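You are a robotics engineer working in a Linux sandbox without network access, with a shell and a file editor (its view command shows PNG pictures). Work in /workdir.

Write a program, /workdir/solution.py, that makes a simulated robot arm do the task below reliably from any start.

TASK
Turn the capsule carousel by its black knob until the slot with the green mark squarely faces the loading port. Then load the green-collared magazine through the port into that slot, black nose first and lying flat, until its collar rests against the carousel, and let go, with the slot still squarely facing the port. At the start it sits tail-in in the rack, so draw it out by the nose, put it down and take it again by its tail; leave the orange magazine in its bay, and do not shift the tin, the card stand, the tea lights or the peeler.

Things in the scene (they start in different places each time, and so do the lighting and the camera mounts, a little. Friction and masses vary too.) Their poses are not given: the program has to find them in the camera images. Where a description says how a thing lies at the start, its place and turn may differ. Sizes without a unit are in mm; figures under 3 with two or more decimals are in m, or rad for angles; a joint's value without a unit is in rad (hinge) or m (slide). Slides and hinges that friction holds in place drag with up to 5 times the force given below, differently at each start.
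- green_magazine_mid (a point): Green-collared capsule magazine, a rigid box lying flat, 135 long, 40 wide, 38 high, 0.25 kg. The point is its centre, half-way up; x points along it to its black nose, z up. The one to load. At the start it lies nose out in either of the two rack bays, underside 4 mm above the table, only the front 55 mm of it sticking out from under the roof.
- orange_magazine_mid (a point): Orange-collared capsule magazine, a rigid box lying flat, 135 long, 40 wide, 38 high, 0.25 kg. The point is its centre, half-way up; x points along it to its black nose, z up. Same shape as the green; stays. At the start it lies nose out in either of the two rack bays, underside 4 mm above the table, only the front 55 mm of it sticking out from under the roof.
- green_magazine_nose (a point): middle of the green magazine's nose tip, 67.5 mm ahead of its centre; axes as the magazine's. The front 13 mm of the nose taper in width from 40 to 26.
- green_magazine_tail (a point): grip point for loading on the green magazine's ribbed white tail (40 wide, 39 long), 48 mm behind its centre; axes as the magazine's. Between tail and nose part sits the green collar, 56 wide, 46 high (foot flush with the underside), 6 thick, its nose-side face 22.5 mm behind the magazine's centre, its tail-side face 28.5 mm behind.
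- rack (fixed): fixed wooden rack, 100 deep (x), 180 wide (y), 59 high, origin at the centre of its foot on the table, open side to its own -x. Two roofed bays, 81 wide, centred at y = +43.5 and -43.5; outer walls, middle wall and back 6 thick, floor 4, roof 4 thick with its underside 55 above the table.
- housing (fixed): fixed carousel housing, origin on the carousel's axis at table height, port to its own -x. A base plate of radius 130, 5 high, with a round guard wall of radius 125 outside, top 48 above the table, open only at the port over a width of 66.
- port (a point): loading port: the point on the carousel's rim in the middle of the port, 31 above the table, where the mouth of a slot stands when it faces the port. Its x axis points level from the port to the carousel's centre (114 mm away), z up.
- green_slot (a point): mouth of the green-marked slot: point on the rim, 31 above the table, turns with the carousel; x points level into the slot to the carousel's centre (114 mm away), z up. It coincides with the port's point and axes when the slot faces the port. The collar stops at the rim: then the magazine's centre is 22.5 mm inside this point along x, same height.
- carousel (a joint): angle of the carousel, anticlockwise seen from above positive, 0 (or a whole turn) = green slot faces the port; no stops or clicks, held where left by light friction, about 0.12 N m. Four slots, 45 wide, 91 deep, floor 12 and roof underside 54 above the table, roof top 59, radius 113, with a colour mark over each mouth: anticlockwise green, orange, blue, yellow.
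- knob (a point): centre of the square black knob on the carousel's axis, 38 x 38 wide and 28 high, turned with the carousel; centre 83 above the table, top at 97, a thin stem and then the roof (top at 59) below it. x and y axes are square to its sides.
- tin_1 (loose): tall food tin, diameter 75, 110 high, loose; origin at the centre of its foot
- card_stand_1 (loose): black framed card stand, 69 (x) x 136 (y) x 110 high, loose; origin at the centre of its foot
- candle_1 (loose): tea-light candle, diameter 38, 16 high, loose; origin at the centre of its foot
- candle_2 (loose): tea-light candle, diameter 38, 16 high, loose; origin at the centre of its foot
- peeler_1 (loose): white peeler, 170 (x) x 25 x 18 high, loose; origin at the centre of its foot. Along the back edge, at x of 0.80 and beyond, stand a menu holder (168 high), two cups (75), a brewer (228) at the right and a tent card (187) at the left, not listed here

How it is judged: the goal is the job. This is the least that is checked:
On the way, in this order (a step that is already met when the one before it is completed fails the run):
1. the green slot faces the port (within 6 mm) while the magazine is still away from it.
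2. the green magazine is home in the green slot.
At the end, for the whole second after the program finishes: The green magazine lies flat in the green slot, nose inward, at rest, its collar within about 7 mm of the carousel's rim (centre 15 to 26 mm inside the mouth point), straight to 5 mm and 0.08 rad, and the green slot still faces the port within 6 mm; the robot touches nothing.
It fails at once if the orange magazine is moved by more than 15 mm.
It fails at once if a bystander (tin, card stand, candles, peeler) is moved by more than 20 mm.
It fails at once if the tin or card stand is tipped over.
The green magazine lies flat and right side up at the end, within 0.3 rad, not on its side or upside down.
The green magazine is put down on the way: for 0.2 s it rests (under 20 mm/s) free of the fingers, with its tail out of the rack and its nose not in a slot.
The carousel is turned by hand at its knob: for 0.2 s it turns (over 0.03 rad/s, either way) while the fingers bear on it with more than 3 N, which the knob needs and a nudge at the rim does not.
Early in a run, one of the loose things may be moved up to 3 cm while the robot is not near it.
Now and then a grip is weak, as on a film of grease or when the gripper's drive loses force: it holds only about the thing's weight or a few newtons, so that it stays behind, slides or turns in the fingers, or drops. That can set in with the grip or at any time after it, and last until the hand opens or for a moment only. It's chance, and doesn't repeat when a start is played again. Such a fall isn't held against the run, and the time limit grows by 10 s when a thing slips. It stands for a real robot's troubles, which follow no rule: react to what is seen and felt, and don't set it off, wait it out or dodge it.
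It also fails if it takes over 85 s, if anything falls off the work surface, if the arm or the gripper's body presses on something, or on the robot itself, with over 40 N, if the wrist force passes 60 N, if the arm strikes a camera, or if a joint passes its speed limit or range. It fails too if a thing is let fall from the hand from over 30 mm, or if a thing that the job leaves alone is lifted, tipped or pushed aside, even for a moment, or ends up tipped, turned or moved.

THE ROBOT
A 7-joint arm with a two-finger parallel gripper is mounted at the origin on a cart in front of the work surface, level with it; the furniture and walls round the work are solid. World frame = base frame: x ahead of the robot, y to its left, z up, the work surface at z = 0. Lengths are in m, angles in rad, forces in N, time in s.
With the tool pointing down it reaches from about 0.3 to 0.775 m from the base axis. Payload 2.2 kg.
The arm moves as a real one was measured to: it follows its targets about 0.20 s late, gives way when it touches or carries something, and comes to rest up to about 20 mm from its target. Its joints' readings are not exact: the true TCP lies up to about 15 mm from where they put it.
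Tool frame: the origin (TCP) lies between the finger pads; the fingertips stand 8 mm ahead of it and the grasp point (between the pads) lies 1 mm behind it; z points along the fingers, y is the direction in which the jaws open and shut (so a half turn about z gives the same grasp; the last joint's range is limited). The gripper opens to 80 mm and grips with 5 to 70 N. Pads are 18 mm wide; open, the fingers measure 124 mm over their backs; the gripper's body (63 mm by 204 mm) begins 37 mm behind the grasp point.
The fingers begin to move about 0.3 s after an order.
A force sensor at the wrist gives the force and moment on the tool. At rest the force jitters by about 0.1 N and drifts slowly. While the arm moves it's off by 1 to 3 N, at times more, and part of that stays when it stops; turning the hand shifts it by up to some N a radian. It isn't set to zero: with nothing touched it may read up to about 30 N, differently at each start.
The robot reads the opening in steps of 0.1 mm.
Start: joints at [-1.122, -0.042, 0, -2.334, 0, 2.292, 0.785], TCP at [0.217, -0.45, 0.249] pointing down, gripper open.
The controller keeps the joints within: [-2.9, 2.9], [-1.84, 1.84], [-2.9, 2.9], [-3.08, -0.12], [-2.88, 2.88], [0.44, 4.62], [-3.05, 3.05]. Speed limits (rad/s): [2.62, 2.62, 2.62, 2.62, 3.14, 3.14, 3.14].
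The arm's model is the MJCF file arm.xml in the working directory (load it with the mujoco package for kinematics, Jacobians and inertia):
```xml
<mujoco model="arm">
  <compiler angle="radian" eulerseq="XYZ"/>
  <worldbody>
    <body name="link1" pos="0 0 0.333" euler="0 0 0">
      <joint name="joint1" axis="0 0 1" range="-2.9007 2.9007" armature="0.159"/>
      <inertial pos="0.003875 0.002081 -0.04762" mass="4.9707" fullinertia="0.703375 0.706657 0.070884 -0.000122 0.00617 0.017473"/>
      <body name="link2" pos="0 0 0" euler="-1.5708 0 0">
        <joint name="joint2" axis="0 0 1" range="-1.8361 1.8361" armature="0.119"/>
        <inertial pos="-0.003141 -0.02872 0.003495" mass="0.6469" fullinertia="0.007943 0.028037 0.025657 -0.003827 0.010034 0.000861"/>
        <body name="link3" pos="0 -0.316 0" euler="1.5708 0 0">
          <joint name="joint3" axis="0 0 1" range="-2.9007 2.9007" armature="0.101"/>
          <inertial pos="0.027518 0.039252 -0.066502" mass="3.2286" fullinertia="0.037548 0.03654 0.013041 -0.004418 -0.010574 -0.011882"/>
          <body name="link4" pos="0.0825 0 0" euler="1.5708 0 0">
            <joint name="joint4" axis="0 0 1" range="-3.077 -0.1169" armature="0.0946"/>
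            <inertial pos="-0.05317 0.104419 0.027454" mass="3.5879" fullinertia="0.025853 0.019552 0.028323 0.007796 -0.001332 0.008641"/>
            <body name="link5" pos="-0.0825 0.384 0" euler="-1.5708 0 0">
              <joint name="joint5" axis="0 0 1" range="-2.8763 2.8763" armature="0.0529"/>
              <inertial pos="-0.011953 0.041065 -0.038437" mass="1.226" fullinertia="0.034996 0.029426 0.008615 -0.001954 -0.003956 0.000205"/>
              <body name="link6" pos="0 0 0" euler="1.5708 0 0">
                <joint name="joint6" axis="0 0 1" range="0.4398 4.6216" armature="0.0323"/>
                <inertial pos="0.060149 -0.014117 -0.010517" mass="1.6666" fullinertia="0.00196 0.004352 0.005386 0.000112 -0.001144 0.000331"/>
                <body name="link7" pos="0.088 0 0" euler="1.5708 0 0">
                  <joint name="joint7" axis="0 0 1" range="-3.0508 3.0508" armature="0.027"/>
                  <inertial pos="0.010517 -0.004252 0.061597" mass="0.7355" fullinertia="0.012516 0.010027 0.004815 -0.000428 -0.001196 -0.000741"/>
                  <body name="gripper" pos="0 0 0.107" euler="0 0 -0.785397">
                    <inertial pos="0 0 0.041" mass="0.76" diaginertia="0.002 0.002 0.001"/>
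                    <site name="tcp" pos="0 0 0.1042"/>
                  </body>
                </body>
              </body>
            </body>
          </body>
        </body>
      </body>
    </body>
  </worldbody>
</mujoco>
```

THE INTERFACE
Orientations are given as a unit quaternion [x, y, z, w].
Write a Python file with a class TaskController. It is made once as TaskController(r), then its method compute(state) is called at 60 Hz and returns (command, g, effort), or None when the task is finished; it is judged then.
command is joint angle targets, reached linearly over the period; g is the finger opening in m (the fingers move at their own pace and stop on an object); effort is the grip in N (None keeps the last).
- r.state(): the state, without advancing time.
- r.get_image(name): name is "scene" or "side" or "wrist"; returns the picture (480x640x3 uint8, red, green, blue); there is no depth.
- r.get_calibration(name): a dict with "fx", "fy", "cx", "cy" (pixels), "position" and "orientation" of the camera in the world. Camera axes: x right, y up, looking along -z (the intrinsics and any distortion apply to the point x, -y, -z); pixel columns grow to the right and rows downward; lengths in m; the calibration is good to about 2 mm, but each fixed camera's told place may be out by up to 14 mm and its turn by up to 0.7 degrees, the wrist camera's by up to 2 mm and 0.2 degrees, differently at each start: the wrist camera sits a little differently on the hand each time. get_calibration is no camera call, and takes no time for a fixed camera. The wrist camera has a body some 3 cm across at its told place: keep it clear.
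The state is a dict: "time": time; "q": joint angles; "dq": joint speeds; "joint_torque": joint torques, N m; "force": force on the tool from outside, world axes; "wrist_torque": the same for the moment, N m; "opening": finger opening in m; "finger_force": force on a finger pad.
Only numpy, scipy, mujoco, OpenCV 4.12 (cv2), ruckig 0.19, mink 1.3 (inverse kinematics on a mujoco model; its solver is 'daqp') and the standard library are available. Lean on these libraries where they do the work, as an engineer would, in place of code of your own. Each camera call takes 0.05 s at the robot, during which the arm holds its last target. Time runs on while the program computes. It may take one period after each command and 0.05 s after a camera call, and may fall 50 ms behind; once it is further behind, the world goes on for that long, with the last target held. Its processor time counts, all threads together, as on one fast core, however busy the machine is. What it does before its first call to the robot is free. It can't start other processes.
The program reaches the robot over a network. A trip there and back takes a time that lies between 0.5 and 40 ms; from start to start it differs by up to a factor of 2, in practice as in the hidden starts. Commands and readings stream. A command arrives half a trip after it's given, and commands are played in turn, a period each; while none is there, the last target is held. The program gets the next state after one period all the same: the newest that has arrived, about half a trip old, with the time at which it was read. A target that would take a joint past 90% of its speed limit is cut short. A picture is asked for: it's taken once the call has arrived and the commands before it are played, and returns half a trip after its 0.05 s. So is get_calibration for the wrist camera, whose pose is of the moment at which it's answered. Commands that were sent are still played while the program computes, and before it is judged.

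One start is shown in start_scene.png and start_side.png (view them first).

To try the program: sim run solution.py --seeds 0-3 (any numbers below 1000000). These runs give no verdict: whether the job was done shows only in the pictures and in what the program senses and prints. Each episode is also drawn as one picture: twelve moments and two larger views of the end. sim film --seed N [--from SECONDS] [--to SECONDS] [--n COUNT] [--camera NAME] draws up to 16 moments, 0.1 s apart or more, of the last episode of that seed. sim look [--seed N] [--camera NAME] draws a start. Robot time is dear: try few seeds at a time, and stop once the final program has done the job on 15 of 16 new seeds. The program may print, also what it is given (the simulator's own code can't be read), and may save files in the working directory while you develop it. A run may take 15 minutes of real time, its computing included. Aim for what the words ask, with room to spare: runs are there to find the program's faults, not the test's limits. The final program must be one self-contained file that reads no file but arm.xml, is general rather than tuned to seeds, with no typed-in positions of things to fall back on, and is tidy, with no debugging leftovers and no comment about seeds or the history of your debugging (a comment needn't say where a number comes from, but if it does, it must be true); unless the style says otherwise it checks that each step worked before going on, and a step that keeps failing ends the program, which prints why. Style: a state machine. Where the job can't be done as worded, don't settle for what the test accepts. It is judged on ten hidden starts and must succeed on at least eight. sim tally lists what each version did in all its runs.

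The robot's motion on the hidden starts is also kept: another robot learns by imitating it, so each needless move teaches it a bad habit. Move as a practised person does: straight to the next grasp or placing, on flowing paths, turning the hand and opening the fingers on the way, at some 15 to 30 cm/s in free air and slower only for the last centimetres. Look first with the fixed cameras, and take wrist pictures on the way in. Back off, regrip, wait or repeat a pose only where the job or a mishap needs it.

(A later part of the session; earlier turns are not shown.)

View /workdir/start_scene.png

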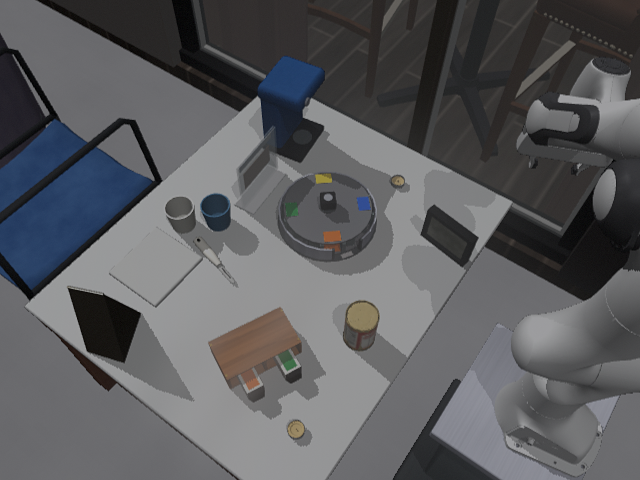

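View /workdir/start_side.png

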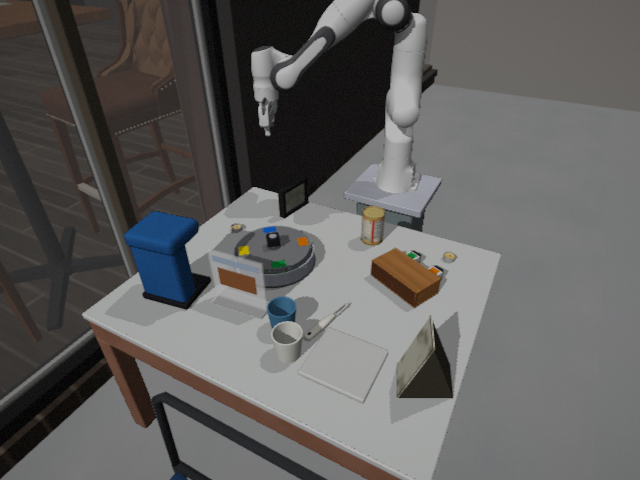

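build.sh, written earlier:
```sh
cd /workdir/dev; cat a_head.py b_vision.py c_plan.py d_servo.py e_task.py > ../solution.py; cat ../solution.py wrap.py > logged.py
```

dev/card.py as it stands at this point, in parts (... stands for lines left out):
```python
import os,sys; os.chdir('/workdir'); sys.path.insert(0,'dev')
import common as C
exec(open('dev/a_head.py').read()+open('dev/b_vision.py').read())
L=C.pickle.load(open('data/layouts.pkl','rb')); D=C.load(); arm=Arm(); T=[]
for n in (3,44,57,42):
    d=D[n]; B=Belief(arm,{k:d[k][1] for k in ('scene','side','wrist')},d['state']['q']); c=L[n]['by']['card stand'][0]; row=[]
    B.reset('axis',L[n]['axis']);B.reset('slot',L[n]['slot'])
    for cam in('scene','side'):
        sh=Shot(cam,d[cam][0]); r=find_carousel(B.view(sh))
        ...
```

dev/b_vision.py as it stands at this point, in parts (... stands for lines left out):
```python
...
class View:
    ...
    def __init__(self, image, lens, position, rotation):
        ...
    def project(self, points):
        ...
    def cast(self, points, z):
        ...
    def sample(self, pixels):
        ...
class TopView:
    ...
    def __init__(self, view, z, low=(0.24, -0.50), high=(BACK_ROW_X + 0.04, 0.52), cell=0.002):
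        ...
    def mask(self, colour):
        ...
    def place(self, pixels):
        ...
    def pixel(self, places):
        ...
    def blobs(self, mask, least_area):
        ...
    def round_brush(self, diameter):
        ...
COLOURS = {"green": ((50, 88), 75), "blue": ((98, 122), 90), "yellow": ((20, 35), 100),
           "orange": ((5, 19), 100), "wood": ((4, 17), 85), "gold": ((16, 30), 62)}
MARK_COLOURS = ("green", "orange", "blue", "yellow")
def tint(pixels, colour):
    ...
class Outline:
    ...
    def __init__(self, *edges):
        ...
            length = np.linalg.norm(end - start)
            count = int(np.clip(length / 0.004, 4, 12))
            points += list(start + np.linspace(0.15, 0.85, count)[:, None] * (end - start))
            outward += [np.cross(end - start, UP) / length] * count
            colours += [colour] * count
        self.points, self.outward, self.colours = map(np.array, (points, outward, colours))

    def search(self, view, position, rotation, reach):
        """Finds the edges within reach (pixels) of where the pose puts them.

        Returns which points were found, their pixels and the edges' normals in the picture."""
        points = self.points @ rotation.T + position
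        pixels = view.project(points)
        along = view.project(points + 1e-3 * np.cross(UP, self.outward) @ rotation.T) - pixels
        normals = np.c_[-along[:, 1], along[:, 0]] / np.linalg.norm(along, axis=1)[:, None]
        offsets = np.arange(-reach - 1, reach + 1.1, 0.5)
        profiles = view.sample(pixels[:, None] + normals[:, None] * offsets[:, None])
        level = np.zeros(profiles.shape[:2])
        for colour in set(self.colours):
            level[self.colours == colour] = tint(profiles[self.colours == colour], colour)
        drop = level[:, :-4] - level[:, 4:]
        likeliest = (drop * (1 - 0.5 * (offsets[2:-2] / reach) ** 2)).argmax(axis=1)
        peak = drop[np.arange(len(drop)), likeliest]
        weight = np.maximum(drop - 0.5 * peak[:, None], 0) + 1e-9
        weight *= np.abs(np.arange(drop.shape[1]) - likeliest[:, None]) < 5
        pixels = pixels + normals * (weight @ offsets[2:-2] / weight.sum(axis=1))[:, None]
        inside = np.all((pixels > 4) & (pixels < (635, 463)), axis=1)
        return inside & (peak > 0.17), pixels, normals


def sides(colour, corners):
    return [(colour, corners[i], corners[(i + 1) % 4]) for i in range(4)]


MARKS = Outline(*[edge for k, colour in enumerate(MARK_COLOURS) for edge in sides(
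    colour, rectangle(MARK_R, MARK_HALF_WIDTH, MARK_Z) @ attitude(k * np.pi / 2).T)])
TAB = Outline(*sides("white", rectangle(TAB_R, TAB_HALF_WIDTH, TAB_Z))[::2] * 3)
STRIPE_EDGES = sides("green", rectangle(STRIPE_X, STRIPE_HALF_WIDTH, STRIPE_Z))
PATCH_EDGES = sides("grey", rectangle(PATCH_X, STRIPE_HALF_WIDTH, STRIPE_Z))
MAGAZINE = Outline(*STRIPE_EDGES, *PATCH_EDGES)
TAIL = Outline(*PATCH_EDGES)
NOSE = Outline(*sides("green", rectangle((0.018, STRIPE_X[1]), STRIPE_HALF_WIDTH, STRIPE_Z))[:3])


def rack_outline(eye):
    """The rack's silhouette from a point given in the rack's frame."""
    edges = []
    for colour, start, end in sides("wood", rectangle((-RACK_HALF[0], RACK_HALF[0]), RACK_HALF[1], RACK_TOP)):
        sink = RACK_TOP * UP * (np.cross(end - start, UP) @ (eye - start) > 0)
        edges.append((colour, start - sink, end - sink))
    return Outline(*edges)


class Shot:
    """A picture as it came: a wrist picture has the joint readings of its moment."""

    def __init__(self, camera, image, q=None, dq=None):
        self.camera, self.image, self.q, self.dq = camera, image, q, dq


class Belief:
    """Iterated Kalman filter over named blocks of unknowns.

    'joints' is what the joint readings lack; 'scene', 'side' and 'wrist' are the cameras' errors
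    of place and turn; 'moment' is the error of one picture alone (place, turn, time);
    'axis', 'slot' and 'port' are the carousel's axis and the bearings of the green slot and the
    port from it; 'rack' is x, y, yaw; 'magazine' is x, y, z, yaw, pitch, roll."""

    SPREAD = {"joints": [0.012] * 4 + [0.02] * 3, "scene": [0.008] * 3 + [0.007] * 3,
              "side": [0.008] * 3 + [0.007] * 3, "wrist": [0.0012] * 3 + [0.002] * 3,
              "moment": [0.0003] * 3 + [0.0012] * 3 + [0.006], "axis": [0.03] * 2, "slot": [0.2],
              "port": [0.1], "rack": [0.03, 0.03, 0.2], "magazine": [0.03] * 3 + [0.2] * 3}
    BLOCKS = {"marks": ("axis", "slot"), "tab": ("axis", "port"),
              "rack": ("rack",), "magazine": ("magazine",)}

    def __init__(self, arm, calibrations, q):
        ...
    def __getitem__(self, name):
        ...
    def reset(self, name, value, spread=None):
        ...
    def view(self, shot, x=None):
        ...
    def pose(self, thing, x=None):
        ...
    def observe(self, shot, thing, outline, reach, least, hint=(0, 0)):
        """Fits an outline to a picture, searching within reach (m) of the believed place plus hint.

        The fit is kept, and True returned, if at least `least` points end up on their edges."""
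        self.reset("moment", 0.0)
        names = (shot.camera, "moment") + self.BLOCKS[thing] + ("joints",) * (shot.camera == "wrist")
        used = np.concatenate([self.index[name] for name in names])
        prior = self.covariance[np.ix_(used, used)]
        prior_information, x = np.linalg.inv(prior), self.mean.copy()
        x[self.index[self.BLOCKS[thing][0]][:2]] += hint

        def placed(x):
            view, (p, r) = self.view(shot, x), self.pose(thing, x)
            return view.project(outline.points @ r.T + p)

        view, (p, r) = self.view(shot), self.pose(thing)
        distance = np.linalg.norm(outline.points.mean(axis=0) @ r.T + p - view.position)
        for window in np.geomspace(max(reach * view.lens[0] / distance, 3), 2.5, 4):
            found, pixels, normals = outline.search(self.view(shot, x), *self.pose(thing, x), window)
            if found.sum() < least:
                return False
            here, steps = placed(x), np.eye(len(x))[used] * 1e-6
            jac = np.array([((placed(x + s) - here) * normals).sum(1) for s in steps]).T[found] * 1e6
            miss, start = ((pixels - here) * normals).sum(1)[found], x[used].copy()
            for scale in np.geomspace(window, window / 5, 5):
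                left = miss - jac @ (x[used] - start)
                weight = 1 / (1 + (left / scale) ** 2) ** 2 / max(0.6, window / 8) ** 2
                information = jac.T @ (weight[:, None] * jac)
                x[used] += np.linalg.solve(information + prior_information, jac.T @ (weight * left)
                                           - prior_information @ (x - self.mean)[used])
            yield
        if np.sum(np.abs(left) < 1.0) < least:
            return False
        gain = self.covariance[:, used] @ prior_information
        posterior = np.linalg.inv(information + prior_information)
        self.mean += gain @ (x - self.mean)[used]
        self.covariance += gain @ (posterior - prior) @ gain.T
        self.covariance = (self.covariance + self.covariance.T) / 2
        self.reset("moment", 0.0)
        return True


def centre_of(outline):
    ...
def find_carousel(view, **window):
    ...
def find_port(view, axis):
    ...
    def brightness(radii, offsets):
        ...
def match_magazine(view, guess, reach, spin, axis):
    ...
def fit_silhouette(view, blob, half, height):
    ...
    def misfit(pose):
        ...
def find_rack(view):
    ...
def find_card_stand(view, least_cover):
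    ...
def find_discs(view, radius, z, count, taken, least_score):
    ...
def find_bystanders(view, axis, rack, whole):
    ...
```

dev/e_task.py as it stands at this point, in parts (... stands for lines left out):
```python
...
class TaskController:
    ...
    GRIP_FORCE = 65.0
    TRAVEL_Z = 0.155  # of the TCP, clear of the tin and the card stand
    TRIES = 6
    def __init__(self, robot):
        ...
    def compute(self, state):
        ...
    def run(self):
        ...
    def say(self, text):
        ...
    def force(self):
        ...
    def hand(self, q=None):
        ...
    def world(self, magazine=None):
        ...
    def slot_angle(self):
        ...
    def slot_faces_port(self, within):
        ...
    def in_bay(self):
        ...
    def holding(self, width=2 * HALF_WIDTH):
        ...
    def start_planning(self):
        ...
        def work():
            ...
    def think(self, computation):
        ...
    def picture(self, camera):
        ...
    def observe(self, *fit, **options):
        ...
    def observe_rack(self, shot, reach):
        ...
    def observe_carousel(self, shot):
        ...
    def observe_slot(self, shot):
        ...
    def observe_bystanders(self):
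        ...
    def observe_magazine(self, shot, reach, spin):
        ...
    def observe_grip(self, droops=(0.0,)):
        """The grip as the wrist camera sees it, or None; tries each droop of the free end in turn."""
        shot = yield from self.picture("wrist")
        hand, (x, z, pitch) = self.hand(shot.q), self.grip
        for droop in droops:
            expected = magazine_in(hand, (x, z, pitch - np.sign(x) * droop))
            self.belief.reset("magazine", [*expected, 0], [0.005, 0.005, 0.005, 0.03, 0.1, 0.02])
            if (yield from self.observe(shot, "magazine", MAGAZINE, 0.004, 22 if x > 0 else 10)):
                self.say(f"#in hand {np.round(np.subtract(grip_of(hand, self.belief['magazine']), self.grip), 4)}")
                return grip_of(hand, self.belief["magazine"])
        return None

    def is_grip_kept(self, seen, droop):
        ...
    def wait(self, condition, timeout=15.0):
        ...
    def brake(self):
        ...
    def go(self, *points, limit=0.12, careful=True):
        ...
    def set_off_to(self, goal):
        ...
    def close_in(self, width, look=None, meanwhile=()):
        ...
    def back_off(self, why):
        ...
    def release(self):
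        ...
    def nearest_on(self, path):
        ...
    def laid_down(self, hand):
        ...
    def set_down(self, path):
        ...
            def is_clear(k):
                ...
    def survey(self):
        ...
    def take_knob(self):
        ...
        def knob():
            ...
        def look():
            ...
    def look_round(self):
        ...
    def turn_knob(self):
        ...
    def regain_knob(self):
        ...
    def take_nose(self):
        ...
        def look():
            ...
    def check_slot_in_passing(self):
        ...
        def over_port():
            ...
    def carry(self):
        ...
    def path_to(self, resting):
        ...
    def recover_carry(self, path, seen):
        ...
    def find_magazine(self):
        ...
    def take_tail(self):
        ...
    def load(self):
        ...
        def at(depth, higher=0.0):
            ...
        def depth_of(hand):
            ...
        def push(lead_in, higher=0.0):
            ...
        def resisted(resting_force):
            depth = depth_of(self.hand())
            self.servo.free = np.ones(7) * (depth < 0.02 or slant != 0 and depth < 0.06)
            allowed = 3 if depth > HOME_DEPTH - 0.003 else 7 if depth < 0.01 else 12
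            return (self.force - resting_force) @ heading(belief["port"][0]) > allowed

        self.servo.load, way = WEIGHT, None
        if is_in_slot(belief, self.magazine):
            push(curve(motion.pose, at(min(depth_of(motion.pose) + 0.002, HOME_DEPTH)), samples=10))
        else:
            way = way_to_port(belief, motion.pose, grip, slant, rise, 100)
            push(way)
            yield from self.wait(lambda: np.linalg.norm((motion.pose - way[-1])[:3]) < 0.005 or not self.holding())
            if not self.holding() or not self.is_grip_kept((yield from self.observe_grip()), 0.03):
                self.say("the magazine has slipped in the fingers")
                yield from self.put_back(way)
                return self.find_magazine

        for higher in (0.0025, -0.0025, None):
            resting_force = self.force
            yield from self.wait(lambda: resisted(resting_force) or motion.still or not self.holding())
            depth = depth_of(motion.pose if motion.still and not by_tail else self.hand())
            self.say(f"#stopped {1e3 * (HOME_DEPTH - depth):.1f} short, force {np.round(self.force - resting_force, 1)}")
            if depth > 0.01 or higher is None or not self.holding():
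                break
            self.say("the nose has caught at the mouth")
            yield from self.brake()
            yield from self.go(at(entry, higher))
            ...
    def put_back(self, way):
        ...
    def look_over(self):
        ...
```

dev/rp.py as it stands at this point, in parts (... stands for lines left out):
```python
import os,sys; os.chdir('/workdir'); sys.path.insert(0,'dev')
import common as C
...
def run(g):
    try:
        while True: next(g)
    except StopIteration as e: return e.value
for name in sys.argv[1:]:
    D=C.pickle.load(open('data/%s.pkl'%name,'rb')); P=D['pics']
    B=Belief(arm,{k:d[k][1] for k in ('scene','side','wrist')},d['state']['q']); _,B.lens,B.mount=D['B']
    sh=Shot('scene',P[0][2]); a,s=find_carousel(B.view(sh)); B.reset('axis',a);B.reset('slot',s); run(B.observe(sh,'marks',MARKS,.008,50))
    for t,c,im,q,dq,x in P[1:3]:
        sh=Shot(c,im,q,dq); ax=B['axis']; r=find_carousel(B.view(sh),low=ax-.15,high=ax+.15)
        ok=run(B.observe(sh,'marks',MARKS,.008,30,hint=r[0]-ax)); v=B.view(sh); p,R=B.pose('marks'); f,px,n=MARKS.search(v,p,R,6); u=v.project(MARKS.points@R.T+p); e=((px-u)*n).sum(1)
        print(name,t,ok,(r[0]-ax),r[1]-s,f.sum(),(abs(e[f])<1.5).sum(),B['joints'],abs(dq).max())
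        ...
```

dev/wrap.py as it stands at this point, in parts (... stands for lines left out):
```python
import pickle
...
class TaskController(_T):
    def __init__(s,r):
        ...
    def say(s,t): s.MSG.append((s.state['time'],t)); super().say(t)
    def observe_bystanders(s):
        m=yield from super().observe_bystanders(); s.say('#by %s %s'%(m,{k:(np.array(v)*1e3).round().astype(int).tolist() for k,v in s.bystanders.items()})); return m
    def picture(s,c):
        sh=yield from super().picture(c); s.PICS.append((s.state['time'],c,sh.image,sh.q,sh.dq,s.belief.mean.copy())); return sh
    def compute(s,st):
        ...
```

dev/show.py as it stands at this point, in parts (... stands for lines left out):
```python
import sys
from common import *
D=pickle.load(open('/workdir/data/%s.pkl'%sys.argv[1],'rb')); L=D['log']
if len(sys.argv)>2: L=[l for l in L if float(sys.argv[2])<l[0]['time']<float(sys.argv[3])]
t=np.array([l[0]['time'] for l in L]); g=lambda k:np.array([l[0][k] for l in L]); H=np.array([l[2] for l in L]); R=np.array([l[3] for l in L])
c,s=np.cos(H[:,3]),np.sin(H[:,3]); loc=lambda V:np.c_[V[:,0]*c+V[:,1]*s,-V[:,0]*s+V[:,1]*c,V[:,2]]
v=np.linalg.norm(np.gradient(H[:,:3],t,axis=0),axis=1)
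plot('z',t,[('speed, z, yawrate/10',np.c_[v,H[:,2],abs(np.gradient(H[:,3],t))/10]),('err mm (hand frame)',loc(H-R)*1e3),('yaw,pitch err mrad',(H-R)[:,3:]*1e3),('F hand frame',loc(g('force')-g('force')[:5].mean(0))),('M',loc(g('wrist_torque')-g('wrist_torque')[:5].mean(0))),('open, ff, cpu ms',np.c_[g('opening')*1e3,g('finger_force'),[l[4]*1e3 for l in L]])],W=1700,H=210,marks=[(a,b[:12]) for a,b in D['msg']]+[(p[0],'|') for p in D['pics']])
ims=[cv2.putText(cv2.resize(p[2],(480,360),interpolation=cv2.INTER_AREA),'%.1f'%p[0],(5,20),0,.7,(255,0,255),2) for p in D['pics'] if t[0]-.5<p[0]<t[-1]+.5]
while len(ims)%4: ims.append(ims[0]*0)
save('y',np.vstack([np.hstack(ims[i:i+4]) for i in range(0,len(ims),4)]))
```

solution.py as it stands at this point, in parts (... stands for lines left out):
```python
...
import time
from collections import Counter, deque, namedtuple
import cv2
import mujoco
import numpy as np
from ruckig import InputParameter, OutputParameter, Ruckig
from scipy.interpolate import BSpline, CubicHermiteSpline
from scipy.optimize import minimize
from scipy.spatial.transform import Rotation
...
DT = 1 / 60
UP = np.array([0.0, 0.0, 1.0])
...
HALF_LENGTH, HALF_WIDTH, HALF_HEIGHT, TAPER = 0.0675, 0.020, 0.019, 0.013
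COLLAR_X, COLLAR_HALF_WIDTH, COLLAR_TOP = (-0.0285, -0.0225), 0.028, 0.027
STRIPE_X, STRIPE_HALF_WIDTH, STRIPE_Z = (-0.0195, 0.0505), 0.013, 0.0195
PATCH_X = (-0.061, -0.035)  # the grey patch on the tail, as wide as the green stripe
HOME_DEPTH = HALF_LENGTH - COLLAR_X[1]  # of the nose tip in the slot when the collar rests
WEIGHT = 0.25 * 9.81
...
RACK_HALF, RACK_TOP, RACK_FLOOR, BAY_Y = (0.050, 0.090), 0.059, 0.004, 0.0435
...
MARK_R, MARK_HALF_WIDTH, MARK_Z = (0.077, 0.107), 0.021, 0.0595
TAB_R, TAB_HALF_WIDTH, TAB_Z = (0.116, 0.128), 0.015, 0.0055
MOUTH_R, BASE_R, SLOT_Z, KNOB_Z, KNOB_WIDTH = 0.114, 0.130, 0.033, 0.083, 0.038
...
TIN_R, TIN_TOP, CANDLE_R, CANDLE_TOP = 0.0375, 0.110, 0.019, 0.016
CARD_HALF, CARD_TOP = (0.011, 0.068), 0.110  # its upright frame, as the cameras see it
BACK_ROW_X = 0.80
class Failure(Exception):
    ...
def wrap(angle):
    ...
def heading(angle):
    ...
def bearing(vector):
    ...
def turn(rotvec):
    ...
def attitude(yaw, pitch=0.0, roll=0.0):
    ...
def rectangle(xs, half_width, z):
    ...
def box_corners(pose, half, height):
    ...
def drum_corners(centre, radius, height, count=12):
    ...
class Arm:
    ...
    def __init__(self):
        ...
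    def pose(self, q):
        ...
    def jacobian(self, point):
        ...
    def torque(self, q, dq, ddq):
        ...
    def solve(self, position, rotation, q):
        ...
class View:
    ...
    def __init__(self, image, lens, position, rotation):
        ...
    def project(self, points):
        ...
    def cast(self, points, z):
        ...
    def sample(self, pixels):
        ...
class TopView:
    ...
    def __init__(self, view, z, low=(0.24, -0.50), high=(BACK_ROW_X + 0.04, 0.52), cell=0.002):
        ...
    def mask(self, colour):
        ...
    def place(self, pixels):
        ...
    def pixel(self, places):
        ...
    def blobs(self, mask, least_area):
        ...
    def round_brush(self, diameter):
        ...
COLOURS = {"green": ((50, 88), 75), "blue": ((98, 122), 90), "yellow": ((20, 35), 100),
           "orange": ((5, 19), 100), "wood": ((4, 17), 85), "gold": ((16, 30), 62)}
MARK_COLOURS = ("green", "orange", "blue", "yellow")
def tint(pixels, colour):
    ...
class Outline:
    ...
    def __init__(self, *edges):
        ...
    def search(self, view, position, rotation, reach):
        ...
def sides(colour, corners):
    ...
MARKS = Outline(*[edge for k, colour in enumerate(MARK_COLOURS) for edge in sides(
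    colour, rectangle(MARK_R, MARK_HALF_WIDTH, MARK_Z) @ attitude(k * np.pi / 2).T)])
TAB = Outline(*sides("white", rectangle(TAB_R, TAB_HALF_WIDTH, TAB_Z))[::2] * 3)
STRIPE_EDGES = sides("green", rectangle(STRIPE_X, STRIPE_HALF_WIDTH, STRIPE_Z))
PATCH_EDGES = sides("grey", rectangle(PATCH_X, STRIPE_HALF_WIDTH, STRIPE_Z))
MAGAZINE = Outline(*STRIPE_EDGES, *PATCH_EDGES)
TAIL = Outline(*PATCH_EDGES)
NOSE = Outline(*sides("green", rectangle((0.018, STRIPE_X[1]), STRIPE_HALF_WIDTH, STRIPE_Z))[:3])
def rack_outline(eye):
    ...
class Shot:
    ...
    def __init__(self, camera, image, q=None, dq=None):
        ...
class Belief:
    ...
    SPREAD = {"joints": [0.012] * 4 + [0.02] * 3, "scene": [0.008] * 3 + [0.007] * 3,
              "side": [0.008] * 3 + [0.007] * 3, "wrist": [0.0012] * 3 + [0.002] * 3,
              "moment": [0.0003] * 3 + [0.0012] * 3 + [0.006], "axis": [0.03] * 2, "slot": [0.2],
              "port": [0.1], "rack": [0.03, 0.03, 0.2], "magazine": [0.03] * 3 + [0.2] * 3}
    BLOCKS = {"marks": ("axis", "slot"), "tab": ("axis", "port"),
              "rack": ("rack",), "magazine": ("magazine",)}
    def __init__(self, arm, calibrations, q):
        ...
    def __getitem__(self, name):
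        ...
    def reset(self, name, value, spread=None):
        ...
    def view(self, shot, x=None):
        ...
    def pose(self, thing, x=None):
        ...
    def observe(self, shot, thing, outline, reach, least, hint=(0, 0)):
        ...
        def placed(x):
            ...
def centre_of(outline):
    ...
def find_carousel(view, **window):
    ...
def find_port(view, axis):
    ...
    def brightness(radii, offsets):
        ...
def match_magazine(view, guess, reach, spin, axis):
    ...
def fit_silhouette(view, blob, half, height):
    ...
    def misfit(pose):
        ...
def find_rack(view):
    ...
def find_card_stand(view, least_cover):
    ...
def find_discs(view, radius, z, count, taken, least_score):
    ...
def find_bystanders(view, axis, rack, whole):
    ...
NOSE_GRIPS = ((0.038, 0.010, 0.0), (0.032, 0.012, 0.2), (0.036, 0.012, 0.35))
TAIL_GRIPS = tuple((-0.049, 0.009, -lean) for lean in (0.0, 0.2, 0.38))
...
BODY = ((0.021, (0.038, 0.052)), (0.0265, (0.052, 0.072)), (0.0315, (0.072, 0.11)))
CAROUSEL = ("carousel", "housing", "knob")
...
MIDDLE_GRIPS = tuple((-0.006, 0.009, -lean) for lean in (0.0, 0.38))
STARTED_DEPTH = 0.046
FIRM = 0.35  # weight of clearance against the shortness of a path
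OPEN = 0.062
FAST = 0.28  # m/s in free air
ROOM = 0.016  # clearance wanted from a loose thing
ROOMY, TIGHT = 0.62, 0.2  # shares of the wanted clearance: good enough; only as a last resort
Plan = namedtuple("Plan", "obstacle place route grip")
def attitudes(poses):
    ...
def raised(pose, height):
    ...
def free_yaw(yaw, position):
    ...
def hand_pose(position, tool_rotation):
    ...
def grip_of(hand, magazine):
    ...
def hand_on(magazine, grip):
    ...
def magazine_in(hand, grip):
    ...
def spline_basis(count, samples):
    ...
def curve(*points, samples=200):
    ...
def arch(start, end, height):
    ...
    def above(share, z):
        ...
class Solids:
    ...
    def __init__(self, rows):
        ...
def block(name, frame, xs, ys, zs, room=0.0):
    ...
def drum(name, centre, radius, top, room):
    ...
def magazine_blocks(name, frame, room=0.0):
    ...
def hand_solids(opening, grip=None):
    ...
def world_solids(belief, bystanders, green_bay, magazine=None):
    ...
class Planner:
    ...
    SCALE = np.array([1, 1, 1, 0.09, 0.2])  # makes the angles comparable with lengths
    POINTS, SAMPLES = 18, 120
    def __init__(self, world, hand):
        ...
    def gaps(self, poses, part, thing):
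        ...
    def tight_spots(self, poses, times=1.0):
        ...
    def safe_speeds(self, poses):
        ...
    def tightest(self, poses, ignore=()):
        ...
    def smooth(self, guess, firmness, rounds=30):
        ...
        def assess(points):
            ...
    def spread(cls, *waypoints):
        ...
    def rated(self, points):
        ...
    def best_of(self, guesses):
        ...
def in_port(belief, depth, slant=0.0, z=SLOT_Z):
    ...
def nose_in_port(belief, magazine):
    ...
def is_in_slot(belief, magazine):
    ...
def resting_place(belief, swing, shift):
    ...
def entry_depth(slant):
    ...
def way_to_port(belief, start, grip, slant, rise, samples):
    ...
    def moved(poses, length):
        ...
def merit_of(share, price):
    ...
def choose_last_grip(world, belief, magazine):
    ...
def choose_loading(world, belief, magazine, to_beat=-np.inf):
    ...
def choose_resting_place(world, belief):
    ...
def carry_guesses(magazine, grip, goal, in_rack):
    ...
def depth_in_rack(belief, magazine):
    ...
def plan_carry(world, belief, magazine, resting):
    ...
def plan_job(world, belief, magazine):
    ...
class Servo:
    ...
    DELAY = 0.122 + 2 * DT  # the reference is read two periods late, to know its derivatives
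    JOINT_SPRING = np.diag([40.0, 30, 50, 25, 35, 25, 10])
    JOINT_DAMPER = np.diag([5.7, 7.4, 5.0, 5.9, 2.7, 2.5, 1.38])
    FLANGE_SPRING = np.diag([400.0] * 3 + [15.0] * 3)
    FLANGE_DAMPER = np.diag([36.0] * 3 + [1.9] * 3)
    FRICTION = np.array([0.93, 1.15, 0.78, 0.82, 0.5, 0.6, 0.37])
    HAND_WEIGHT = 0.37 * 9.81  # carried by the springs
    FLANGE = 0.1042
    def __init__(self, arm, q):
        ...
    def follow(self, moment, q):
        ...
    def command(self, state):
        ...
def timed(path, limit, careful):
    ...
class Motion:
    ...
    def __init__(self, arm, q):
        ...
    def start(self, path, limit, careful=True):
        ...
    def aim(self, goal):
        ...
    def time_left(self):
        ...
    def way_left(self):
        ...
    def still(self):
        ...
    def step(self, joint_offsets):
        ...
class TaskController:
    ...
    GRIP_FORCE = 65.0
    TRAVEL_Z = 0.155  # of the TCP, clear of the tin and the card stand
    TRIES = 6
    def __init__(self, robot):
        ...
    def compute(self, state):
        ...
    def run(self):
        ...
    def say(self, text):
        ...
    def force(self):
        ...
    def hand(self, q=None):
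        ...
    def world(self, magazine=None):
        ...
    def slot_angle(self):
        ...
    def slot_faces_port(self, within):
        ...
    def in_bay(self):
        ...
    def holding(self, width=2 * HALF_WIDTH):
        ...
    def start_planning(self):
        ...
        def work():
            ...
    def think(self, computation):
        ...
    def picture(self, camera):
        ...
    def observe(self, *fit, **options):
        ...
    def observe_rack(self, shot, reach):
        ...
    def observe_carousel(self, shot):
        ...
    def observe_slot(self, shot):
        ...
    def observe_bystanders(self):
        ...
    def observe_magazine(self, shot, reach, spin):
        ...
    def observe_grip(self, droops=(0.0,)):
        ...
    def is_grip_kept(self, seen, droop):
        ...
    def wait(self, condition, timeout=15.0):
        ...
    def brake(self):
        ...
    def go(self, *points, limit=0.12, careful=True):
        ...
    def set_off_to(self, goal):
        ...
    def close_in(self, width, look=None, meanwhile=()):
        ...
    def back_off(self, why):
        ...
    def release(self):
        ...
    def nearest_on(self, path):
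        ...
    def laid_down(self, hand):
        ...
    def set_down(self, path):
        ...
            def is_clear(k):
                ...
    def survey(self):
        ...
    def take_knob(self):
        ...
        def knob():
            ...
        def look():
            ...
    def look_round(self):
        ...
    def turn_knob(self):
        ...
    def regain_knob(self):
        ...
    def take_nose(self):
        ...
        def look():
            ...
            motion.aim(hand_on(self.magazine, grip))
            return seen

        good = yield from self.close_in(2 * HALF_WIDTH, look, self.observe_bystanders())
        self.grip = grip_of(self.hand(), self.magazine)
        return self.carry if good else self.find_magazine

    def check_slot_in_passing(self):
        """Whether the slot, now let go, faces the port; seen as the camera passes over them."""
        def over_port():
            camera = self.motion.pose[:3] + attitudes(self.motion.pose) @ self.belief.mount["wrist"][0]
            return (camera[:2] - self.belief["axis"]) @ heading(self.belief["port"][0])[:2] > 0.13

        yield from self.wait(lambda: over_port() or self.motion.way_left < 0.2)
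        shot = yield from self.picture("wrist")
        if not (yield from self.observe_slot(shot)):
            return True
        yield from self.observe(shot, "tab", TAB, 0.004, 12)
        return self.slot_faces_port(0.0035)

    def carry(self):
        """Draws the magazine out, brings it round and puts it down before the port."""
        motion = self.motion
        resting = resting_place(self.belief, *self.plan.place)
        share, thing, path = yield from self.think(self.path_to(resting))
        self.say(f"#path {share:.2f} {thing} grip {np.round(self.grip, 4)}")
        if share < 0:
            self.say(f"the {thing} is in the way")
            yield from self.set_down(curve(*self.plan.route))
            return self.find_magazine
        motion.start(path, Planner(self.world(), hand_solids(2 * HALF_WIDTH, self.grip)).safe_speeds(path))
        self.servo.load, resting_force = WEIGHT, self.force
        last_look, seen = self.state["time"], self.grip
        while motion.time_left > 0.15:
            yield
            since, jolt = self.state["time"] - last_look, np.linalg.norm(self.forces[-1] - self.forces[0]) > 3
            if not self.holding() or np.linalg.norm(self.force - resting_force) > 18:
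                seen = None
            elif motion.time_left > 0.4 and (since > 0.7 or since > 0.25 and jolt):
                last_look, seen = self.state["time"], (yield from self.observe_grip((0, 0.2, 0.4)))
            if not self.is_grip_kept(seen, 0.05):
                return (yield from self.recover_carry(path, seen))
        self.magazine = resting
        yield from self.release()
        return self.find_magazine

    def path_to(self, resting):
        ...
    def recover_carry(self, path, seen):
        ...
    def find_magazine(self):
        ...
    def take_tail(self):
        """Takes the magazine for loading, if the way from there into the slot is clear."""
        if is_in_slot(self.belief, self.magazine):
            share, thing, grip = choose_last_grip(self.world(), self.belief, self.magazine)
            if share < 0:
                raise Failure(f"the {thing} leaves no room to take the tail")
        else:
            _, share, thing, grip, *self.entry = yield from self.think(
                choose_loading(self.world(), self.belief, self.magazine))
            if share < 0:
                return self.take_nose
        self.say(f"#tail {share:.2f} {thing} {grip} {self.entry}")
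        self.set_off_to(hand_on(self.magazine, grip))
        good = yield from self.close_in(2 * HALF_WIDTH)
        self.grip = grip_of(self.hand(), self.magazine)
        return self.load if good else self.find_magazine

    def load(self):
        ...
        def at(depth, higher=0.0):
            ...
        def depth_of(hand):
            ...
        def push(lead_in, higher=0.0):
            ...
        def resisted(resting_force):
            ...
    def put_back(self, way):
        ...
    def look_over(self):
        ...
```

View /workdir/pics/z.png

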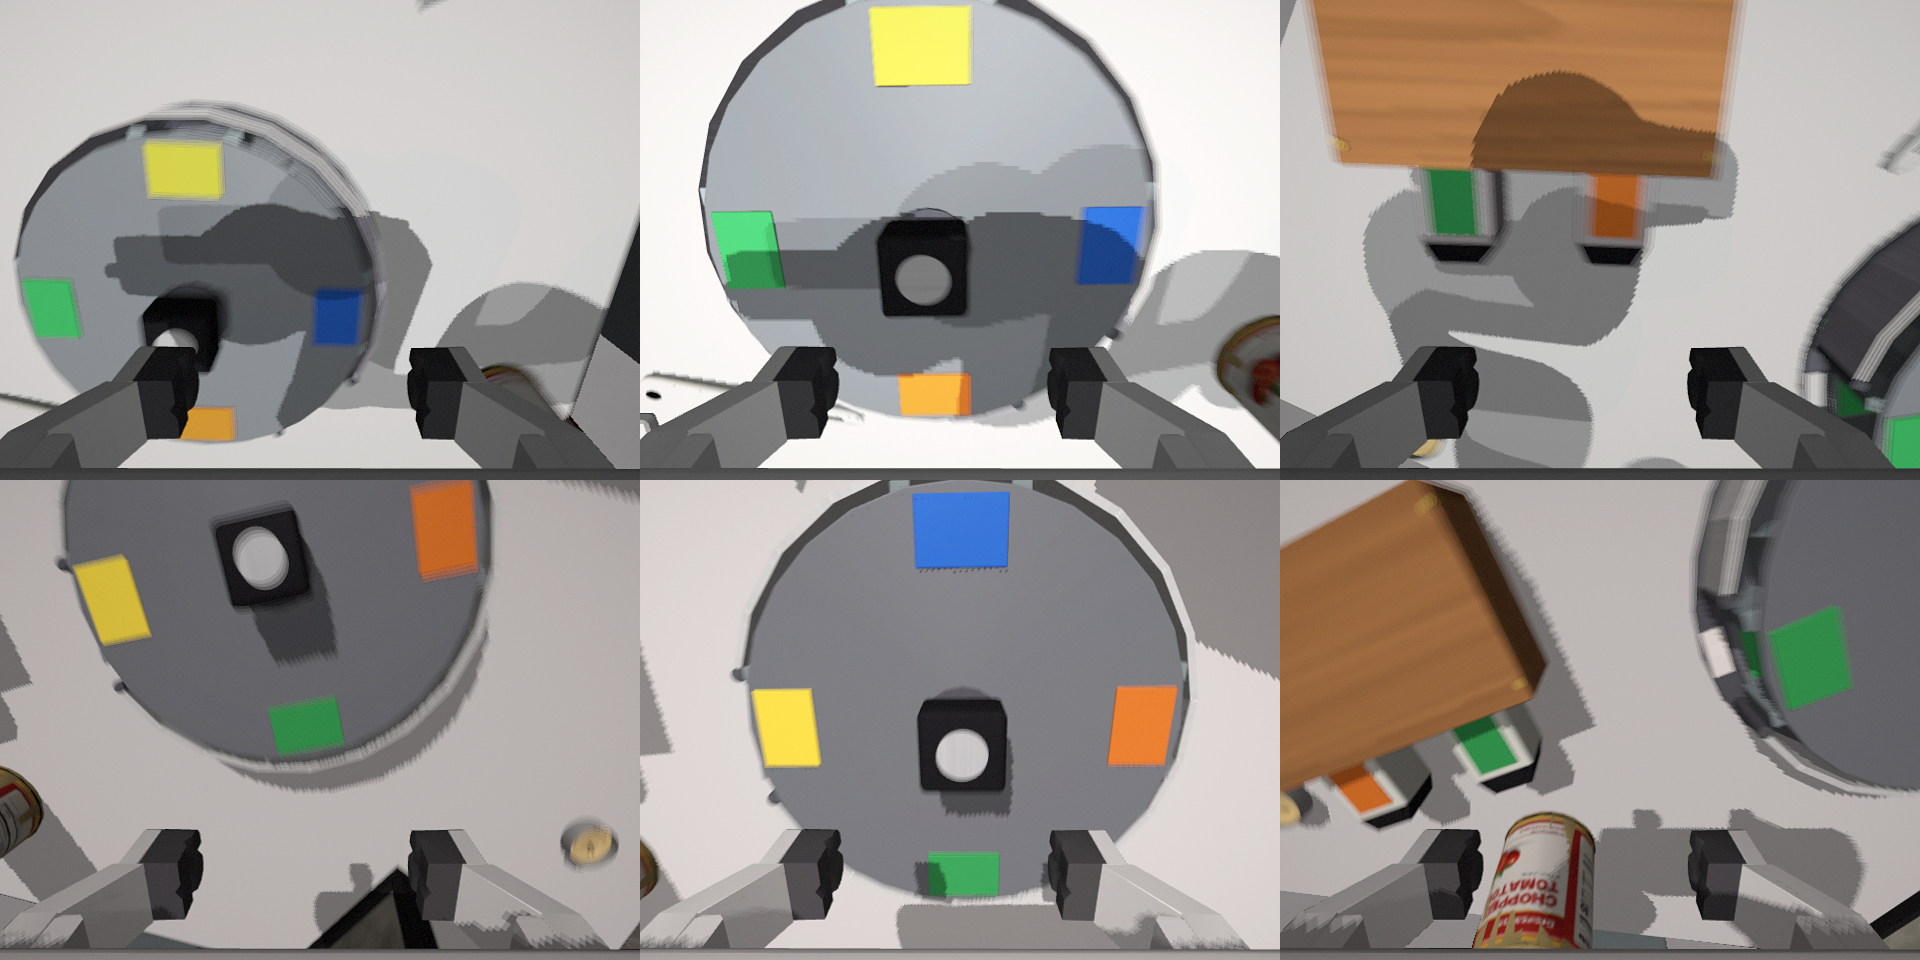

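```bash
cd /workdir/dev; python - <<'E'
s=open('b_vision.py').read()
a=s.index('    def search(self'); b=s.index('def sides(')
s=s[:a]+'''    def search(self, view, position, rotation, reach, smear):
        """Finds the edges within reach (pixels) of where the pose puts them.

        `smear` is how far each point may have moved in the picture during the exposure. Returns which
        points were found, their pixels, the edges' normals in the picture and the blur across them."""
        points = self.points @ rotation.T + position
        pixels = view.project(points)
        along = view.project(points + 1e-3 * np.cross(UP, self.outward) @ rotation.T) - pixels
        normals = np.c_[-along[:, 1], along[:, 0]] / np.linalg.norm(along, axis=1)[:, None]
        blur = np.minimum(np.abs((smear * normals).sum(axis=1)), 12)
        span = 2 + np.rint(blur).astype(int)[:, None]  # half the width of an edge, in half pixels
        count = int(2 * reach) + span.max() - 2
        steps = np.arange(-count - span.max(), count + span.max() + 1)
        profiles = view.sample(pixels[:, None] + normals[:, None] * steps[:, None] / 2)
        level = np.zeros(profiles.shape[:2])
        for colour in set(self.colours):
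            level[self.colours == colour] = tint(profiles[self.colours == colour], colour)
        places, rows = np.arange(-count, count + 1), np.arange(len(level))[:, None]
        drop = level[rows, places - steps[0] - span] - level[rows, places - steps[0] + span]
        likeliest = (drop * (1 - 0.5 * (places / (2 * reach + span - 2)) ** 2)).argmax(axis=1)[:, None]
        peak = drop[rows, likeliest]
        weight = (np.maximum(drop - 0.5 * peak, 0) + 1e-9) * (np.abs(places - places[likeliest]) <= 2 * span)
        pixels = pixels + normals * (weight @ places / 2 / weight.sum(axis=1))[:, None]
        inside = np.all((pixels > 4) & (pixels < (635, 463)), axis=1)
        return inside & (peak[:, 0] > 0.17), pixels, normals, blur


'''+s[b:]
s=s.replace('''        for window in np.geomspace(max(reach * view.lens[0] / distance, 3), 2.5, 4):
            found, pixels, normals = outline.search(self.view(shot, x), *self.pose(thing, x), window)
''','''        later = x.copy()
        later[self.index["moment"][6]] = self.LONGEST_EXPOSURE
        smear = placed(later) - placed(x)
        for window in np.geomspace(max(reach * view.lens[0] / distance, 3), 2.5, 4):
            found, pixels, normals, blur = outline.search(self.view(shot, x), *self.pose(thing, x), window, smear)
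''')
s=s.replace('''            for scale in np.geomspace(window, window / 5, 5):
                left = miss - jac @ (x[used] - start)
                weight = 1 / (1 + (left / scale) ** 2) ** 2 / max(0.6, window / 8) ** 2
''','''            doubt = 0.25 * blur[found]
            noise = max(0.6, window / 8) + doubt + 0.5 * doubt.mean()
            for scale in np.geomspace(window, window / 5, 5):
                left = miss - jac @ (x[used] - start)
                weight = 1 / (1 + (left / (scale + doubt)) ** 2) ** 2 / noise ** 2
''')
s=s.replace("np.abs(left) < 1.0) < least","np.abs(left) < 1.0 + doubt) < least")
s=s.replace('''              "rack": ("rack",), "magazine": ("magazine",)}
''','''              "rack": ("rack",), "magazine": ("magazine",)}
    LONGEST_EXPOSURE = 0.02
''')
s=s.replace("TAIL = Outline(*PATCH_EDGES)\n","")
s=s.replace('''STRIPE_EDGES = sides("green", rectangle(STRIPE_X, STRIPE_HALF_WIDTH, STRIPE_Z))
PATCH_EDGES = sides("grey", rectangle(PATCH_X, STRIPE_HALF_WIDTH, STRIPE_Z))
MAGAZINE = Outline(*STRIPE_EDGES, *PATCH_EDGES)
''','''MAGAZINE = Outline(*sides("green", rectangle(STRIPE_X, STRIPE_HALF_WIDTH, STRIPE_Z)),
                   *sides("grey", rectangle(PATCH_X, STRIPE_HALF_WIDTH, STRIPE_Z)))
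''')
open('b_vision.py','w').write(s)
s=open('e_task.py').read()
s=s.replace('''        hand, (x, z, pitch) = self.hand(shot.q), self.grip
''','''        shot.dq = np.zeros(7)  # what the hand holds does not move in the picture
        hand, (x, z, pitch) = self.hand(shot.q), self.grip
''')
s=s.replace("self.observe_grip()), 0.03)","self.observe_grip()), 0.06)")
open('e_task.py','w').write(s)
s=open('rp.py').read()
s=s.replace("f,px,n=MARKS.search(v,p,R,6)","f,px,n,_=MARKS.search(v,p,R,6,np.zeros((len(MARKS.points),2)))").replace("B['joints'],abs(dq).max())","B['joints'],'final',D['B'][0][:7])").replace(",(r[0]-ax),r[1]-s",'')
open('rp.py','w').write(s)
E
sh build.sh;  python rp.py r_5863 r_10982 r_6407 r_5426 r_7568 r_3425 r_16305 r_2328 r_7349
```

```text
r_5863 2.2417 True 107 38 [ 0.0021  0.0034  0.0046 -0.0066  0.0258 -0.0035 -0.0048] final [-0.0018  0.0193  0.0167  0.0233  0.0245 -0.0169  0.0049]
r_5863 2.6333 True 130 112 [ 0.0024  0.0034  0.0095 -0.0068  0.0255 -0.0027  0.0015] final [-0.0018  0.0193  0.0167  0.0233  0.0245 -0.0169  0.0049]
r_10982 2.375 True 80 38 [ 0.0014  0.0015  0.0032 -0.0039  0.0141 -0.0093 -0.0011] final [ 0.0013  0.0006  0.0106 -0.0123  0.0264  0.0063  0.0007]
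r_10982 2.7833 True 131 97 [ 0.0012  0.004   0.0121 -0.0035  0.026  -0.0044  0.0008] final [ 0.0013  0.0006  0.0106 -0.0123  0.0264  0.0063  0.0007]
r_6407 2.4083 True 102 102 [ 0.0046  0.006   0.0063 -0.0039  0.0194 -0.0027  0.0019] final [ 0.0004  0.0037  0.0075 -0.0078  0.03    0.0017 -0.0019]
r_6407 2.8167 True 136 136 [ 0.0022  0.0069  0.0067 -0.0046  0.0295  0.0012 -0.0054] final [ 0.0004  0.0037  0.0075 -0.0078  0.03    0.0017 -0.0019]
r_5426 2.8667 True 102 102 [ 0.0015  0.0064  0.0038 -0.0048  0.0204 -0.0004  0.0011] final [-0.0008  0.0058  0.0067 -0.006   0.03    0.0019 -0.0027]
r_5426 3.3167 True 136 136 [-0.0009  0.0055  0.0064 -0.0064  0.0282  0.0002 -0.0015] final [-0.0008  0.0058  0.0067 -0.006   0.03    0.0019 -0.0027]
r_7568 2.2333 True 102 102 [ 0.0054  0.0078  0.0079 -0.0032  0.0209  0.0038  0.0075] final [ 0.0078  0.0095  0.007  -0.0024  0.0303  0.0006  0.0007]
r_7568 2.675 True 136 136 [ 0.0033  0.0083  0.0089 -0.0039  0.0273  0.0013  0.0001] final [ 0.0078  0.0095  0.007  -0.0024  0.0303  0.0006  0.0007]
r_3425 2.4 True 102 102 [ 0.0025  0.0045  0.0063 -0.0018  0.0222 -0.0022 -0.0003] final [ 0.003   0.0049  0.0066 -0.0031  0.0305 -0.0012 -0.0038]
r_3425 2.8417 True 136 136 [ 0.0006  0.0056  0.008  -0.0018  0.0292 -0.0039 -0.0072] final [ 0.003   0.0049  0.0066 -0.0031  0.0305 -0.0012 -0.0038]
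r_16305 2.2583 True 136 136 [ 0.0029  0.0024  0.0071 -0.004   0.0253 -0.0063  0.001 ] final [ 0.0042  0.0069  0.0052 -0.      0.0316 -0.006  -0.001 ]
r_16305 2.6833 True 136 136 [ 0.0038  0.0049  0.0077 -0.0016  0.0279 -0.0051 -0.0011] final [ 0.0042  0.0069  0.0052 -0.      0.0316 -0.006  -0.001 ]
r_2328 2.3917 True 102 102 [ 0.0003  0.007   0.0037 -0.0018  0.0217  0.0021  0.0023] final [-0.0011  0.0079  0.0051 -0.0037  0.0298  0.0017 -0.0017]
r_2328 2.8333 True 136 136 [-0.0019  0.0079  0.0061 -0.0017  0.0285 -0.0011 -0.0039] final [-0.0011  0.0079  0.0051 -0.0037  0.0298  0.0017 -0.0017]
r_7349 2.0583 True 128 127 [-0.0008  0.005   0.0031 -0.0064  0.0238 -0.0015  0.0023] final [-0.0055  0.0063  0.0087 -0.0041  0.0278 -0.0029 -0.0002]
r_7349 2.4667 True 136 136 [-0.0024  0.0061  0.0043 -0.0055  0.0278 -0.001  -0.0011] final [-0.0055  0.0063  0.0087 -0.0041  0.0278 -0.0029 -0.0002]
```

```bash
cd /workdir/dev; python - <<'E'
import re
s=open('e_task.py').read()
a=s.index('    def check_slot_in_passing'); b=s.index('    def carry(self')
s=s[:a]+'''    def check_slot_in_passing(self):
        """Whether the slot, now let go, still faces the port; seen where the way gives the best view of them."""
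        belief, motion = self.belief, self.motion
        (lens, axes), frames = belief.mount["wrist"], attitudes(motion.track) * (1, -1, -1)
        mouth = np.array([*belief["axis"], SLOT_Z]) + MOUTH_R * heading(belief["port"][0])
        sights = mouth - motion.track[:, :3] - frames @ lens
        best = ((frames @ axes[:, 2] * sights).sum(axis=1) / np.linalg.norm(sights, axis=1)).argmax()
        yield from self.wait(lambda: motion.at >= best or motion.way_left < 0.2)
        shot = yield from self.picture("wrist")
        if not (yield from self.observe_slot(shot)):
            self.say("the slot is out of sight in passing")
            return True
        yield from self.observe(shot, "tab", TAB, 0.004, 12)
        return self.slot_faces_port(0.0035)

'''+s[b:]
s=re.sub(r'\n *self\.say\(f"#[^\n]*','',s)
s=s.replace('''            share, thing, grip = choose_last_grip''','''            share, thing, grip = choose_last_grip''')
s=s.replace("_, share, thing, grip, *self.entry","_, share, _, grip, *self.entry")
open('e_task.py','w').write(s)
s=open('wrap.py').read()
s=s.replace('''    def picture(s,c)''','''    def observe(s,shot,thing,*a,**k):
        ok=yield from super().observe(shot,thing,*a,**k); s.MSG.append((s.state['time'],'#o %s %s %s j%s'%(thing,ok,np.concatenate([s.belief[n] for n in Belief.BLOCKS[thing]]).round(4).tolist(),(s.belief['joints']*1e3).round().astype(int).tolist()))); return ok
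    def observe_grip(s,*a):
        g=yield from super().observe_grip(*a); s.MSG.append((s.state['time'],'#g %s'%(None if g is None else np.round(np.subtract(g,s.grip),4)))); return g
    def path_to(s,r):
        o=yield from super().path_to(r); s.say('#path %.2f %s place %s grip %s'%(o[0],o[1],s.plan.place,np.round(s.grip,3))); return o
    def load(s):
        s.say('#tail %s %s'%(np.round(s.grip,3),s.entry)); return (yield from super().load())
    def picture(s,c)''')
open('wrap.py','w').write(s)
open('msg.py','w').write('''import sys,pickle
for t,m in pickle.load(open('/workdir/data/%s.pkl'%sys.argv[1],'rb'))['msg']: print('%5.1f'%t,m)
''')
s=open('show.py').read().replace("for a,b in D['msg']]","for a,b in D['msg'] if b[0]!='#']"); open('show.py','w').write(s)
E
sh build.sh; grep -n '"#' ../solution.py; cd ..; sim run dev/logged.py --seeds 100-103
```

```text
seed 100: ran (22.08 s)
  peaks (forces smoothed over 0.04 s; joint_speed as a share of its limit): {'wrist_N': 4.53, 'joint_speed': 0.47}
  printed:
      0.0 s  survey
      0.1 s  take_knob
      3.2 s  #by True {'tin': [[426, 117]], 'tea light': [[364, 308], [509, -333]], 'card stand': [[435, -237, 1490]]}
      3.7 s  turn_knob
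      5.6 s  the green slot is +1.1 mm from the port
      5.7 s  #by False {'tin': [[426, 118]], 'tea light': [[363, 309], [509, -333]], 'card stand': [[434, -237, 1491]]}
      6.1 s  take_nose
      7.2 s  the green slot is +0.9 mm from the port
      9.3 s  #by False {'tin': [[426, 118]], 'tea light': [[363, 306], [509, -335]], 'card stand': [[434, -237, 1491]]}
      9.7 s  carry
      9.7 s  #path 0.72 rack place (0.0, 0.0) grip [0.038 0.01  0.001]
     14.1 s  find_magazine
     14.2 s  take_tail
     16.1 s  load
     16.1 s  #tail [-0.048  0.009 -0.377] [0.0, 0.0]
     19.2 s  look_over
     20.6 s  the collar is 1.1 mm from the rim
     20.6 s  the green slot is +1.5 mm from the port
     20.6 s  done
    joints [-0.0081  0.0084  0.0109  0.0009  0.0283 -0.0052  0.0023] wrist [ 0.0002  0.0014 -0.0001  0.0019 -0.0006 -0.0004] scene [ 0.0021 -0.0059  0.0002 -0.0083 -0.0019  0.0015]
    log r_16990
seed 101: ran (26.04 s)
  peaks (forces smoothed over 0.04 s; joint_speed as a share of its limit): {'wrist_N': 7.28, 'joint_speed': 0.47}
  printed:
      0.0 s  survey
      0.1 s  take_knob
      3.3 s  #by True {'tin': [[359, 68]], 'tea light': [[324, 300]], 'card stand': [[430, -262, 2591]]}
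      3.8 s  turn_knob
      6.5 s  the green slot is -1.1 mm from the port
      6.6 s  #by False {'tin': [[360, 66]], 'tea light': [[324, 299]], 'card stand': [[432, -264, 2620]]}
      7.0 s  take_nose
      8.2 s  the green slot is -0.5 mm from the port
     10.7 s  #by True {'tin': [[360, 66]], 'tea light': [[543, -392], [325, 298]], 'card stand': [[424, -261, 2429]]}
     11.2 s  carry
     11.2 s  #path 0.92 orange magazine place (0.0, 0.0) grip [0.038 0.011 0.002]
     12.8 s  the magazine has slipped or caught
     14.4 s  find_magazine
     14.5 s  take_tail
     16.8 s  load
     16.8 s  #tail [-0.049  0.01   0.001] [0.0, 0.06]
     23.3 s  look_over
     24.6 s  the collar is 1.1 mm from the rim
     24.6 s  the green slot is -0.8 mm from the port
     24.6 s  done
    joints [ 0.0063  0.0078  0.0052 -0.0033  0.0304  0.0008 -0.0005] wrist [ 0.0005  0.0007 -0.0003  0.0001 -0.0008 -0.0004] scene [-0.0018 -0.0072  0.0084 -0.0056  0.0021  0.0038]
    log r_14774
seed 102: ran (31.89 s)
  peaks (forces smoothed over 0.04 s; joint_speed as a share of its limit): {'wrist_N': 8.72, 'joint_speed': 0.48}
  printed:
      0.0 s  survey
      0.1 s  take_knob
      3.4 s  #by True {'tin': [[386, 141]], 'tea light': [[355, 271]], 'card stand': []}
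      3.9 s  turn_knob
      6.7 s  the green slot is +0.4 mm from the port
      6.8 s  #by False {'tin': [[384, 143]], 'tea light': [[353, 273]], 'card stand': []}
      7.3 s  take_nose
      8.5 s  the green slot is +0.6 mm from the port
     10.0 s  #by True {'tin': [[384, 143]], 'tea light': [[353, 272], [521, -403]], 'card stand': []}
     10.4 s  carry
     10.5 s  #path 0.47 tin place (-0.25, -0.025) grip [0.032 0.013 0.2  ]
     17.6 s  find_magazine
     17.7 s  take_tail
     19.0 s  load
     19.0 s  #tail [-0.005  0.008  0.001] [0.0, 0.0]
     21.5 s  find_magazine
     21.6 s  take_tail
     23.4 s  load
     23.4 s  #tail [-0.049  0.01  -0.   ] [0.0, 0.0]
     24.1 s  look_over
     25.3 s  the collar is 50.2 mm from the rim
     25.3 s  take_tail
     26.9 s  load
     26.9 s  #tail [-0.049  0.01  -0.001] [0.0, 0.0]
     29.1 s  look_over
     30.4 s  the collar is 1.5 mm from the rim
     30.4 s  the green slot is +0.7 mm from the port
     30.4 s  done
    joints [-0.0007  0.0037  0.0079 -0.0028  0.031  -0.0061 -0.0006] wrist [-0.0012  0.001  -0.0006  0.0005 -0.0014 -0.0007] scene [ 0.0031 -0.0021  0.0111  0.0017  0.0011  0.0021]
    log r_14776
seed 103: ran (26.85 s)
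  peaks (forces smoothed over 0.04 s; joint_speed as a share of its limit): {'wrist_N': 11.11, 'joint_speed': 0.52}
  printed:
      0.0 s  survey
      0.1 s  take_knob
      3.0 s  #by True {'tin': [[374, 90]], 'tea light': [[347, 341]], 'card stand': []}
      3.5 s  turn_knob
      5.7 s  the green slot is +0.6 mm from the port
      5.9 s  #by False {'tin': [[373, 92]], 'tea light': [[347, 343]], 'card stand': []}
      6.3 s  take_nose
      7.2 s  the green slot is +0.3 mm from the port
      9.4 s  #by True {'tin': [[369, 93]], 'tea light': [[347, 343], [537, -409]], 'card stand': []}
      9.8 s  carry
      9.8 s  #path 0.91 tin place (-0.5, -0.025) grip [0.038 0.01  0.002]
     15.1 s  find_magazine
     15.2 s  take_tail
     17.0 s  load
     17.0 s  #tail [-0.005  0.009 -0.378] [-0.12, 0.0]
     19.9 s  find_magazine
     20.0 s  take_tail
     21.3 s  load
     21.3 s  #tail [-0.048  0.009 -0.381] [-0.12, 0.0]
     23.9 s  look_over
     25.4 s  the collar is 0.5 mm from the rim
     25.4 s  the green slot is +0.1 mm from the port
     25.4 s  done
    joints [-0.0033  0.0027  0.0078 -0.0055  0.0319 -0.0022 -0.0054] wrist [-0.      0.0001  0.0005  0.0021 -0.0011 -0.0004] scene [ 0.0017  0.0014  0.0092 -0.007  -0.0037  0.0032]
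    log r_3268
seed 100 drawn, picture: /workdir/pics/film_79_100.png
seed 101 drawn, picture: /workdir/pics/film_79_101.png
seed 102 drawn, picture: /workdir/pics/film_79_102.png
seed 103 drawn, picture: /workdir/pics/film_79_103.png
4 run
```

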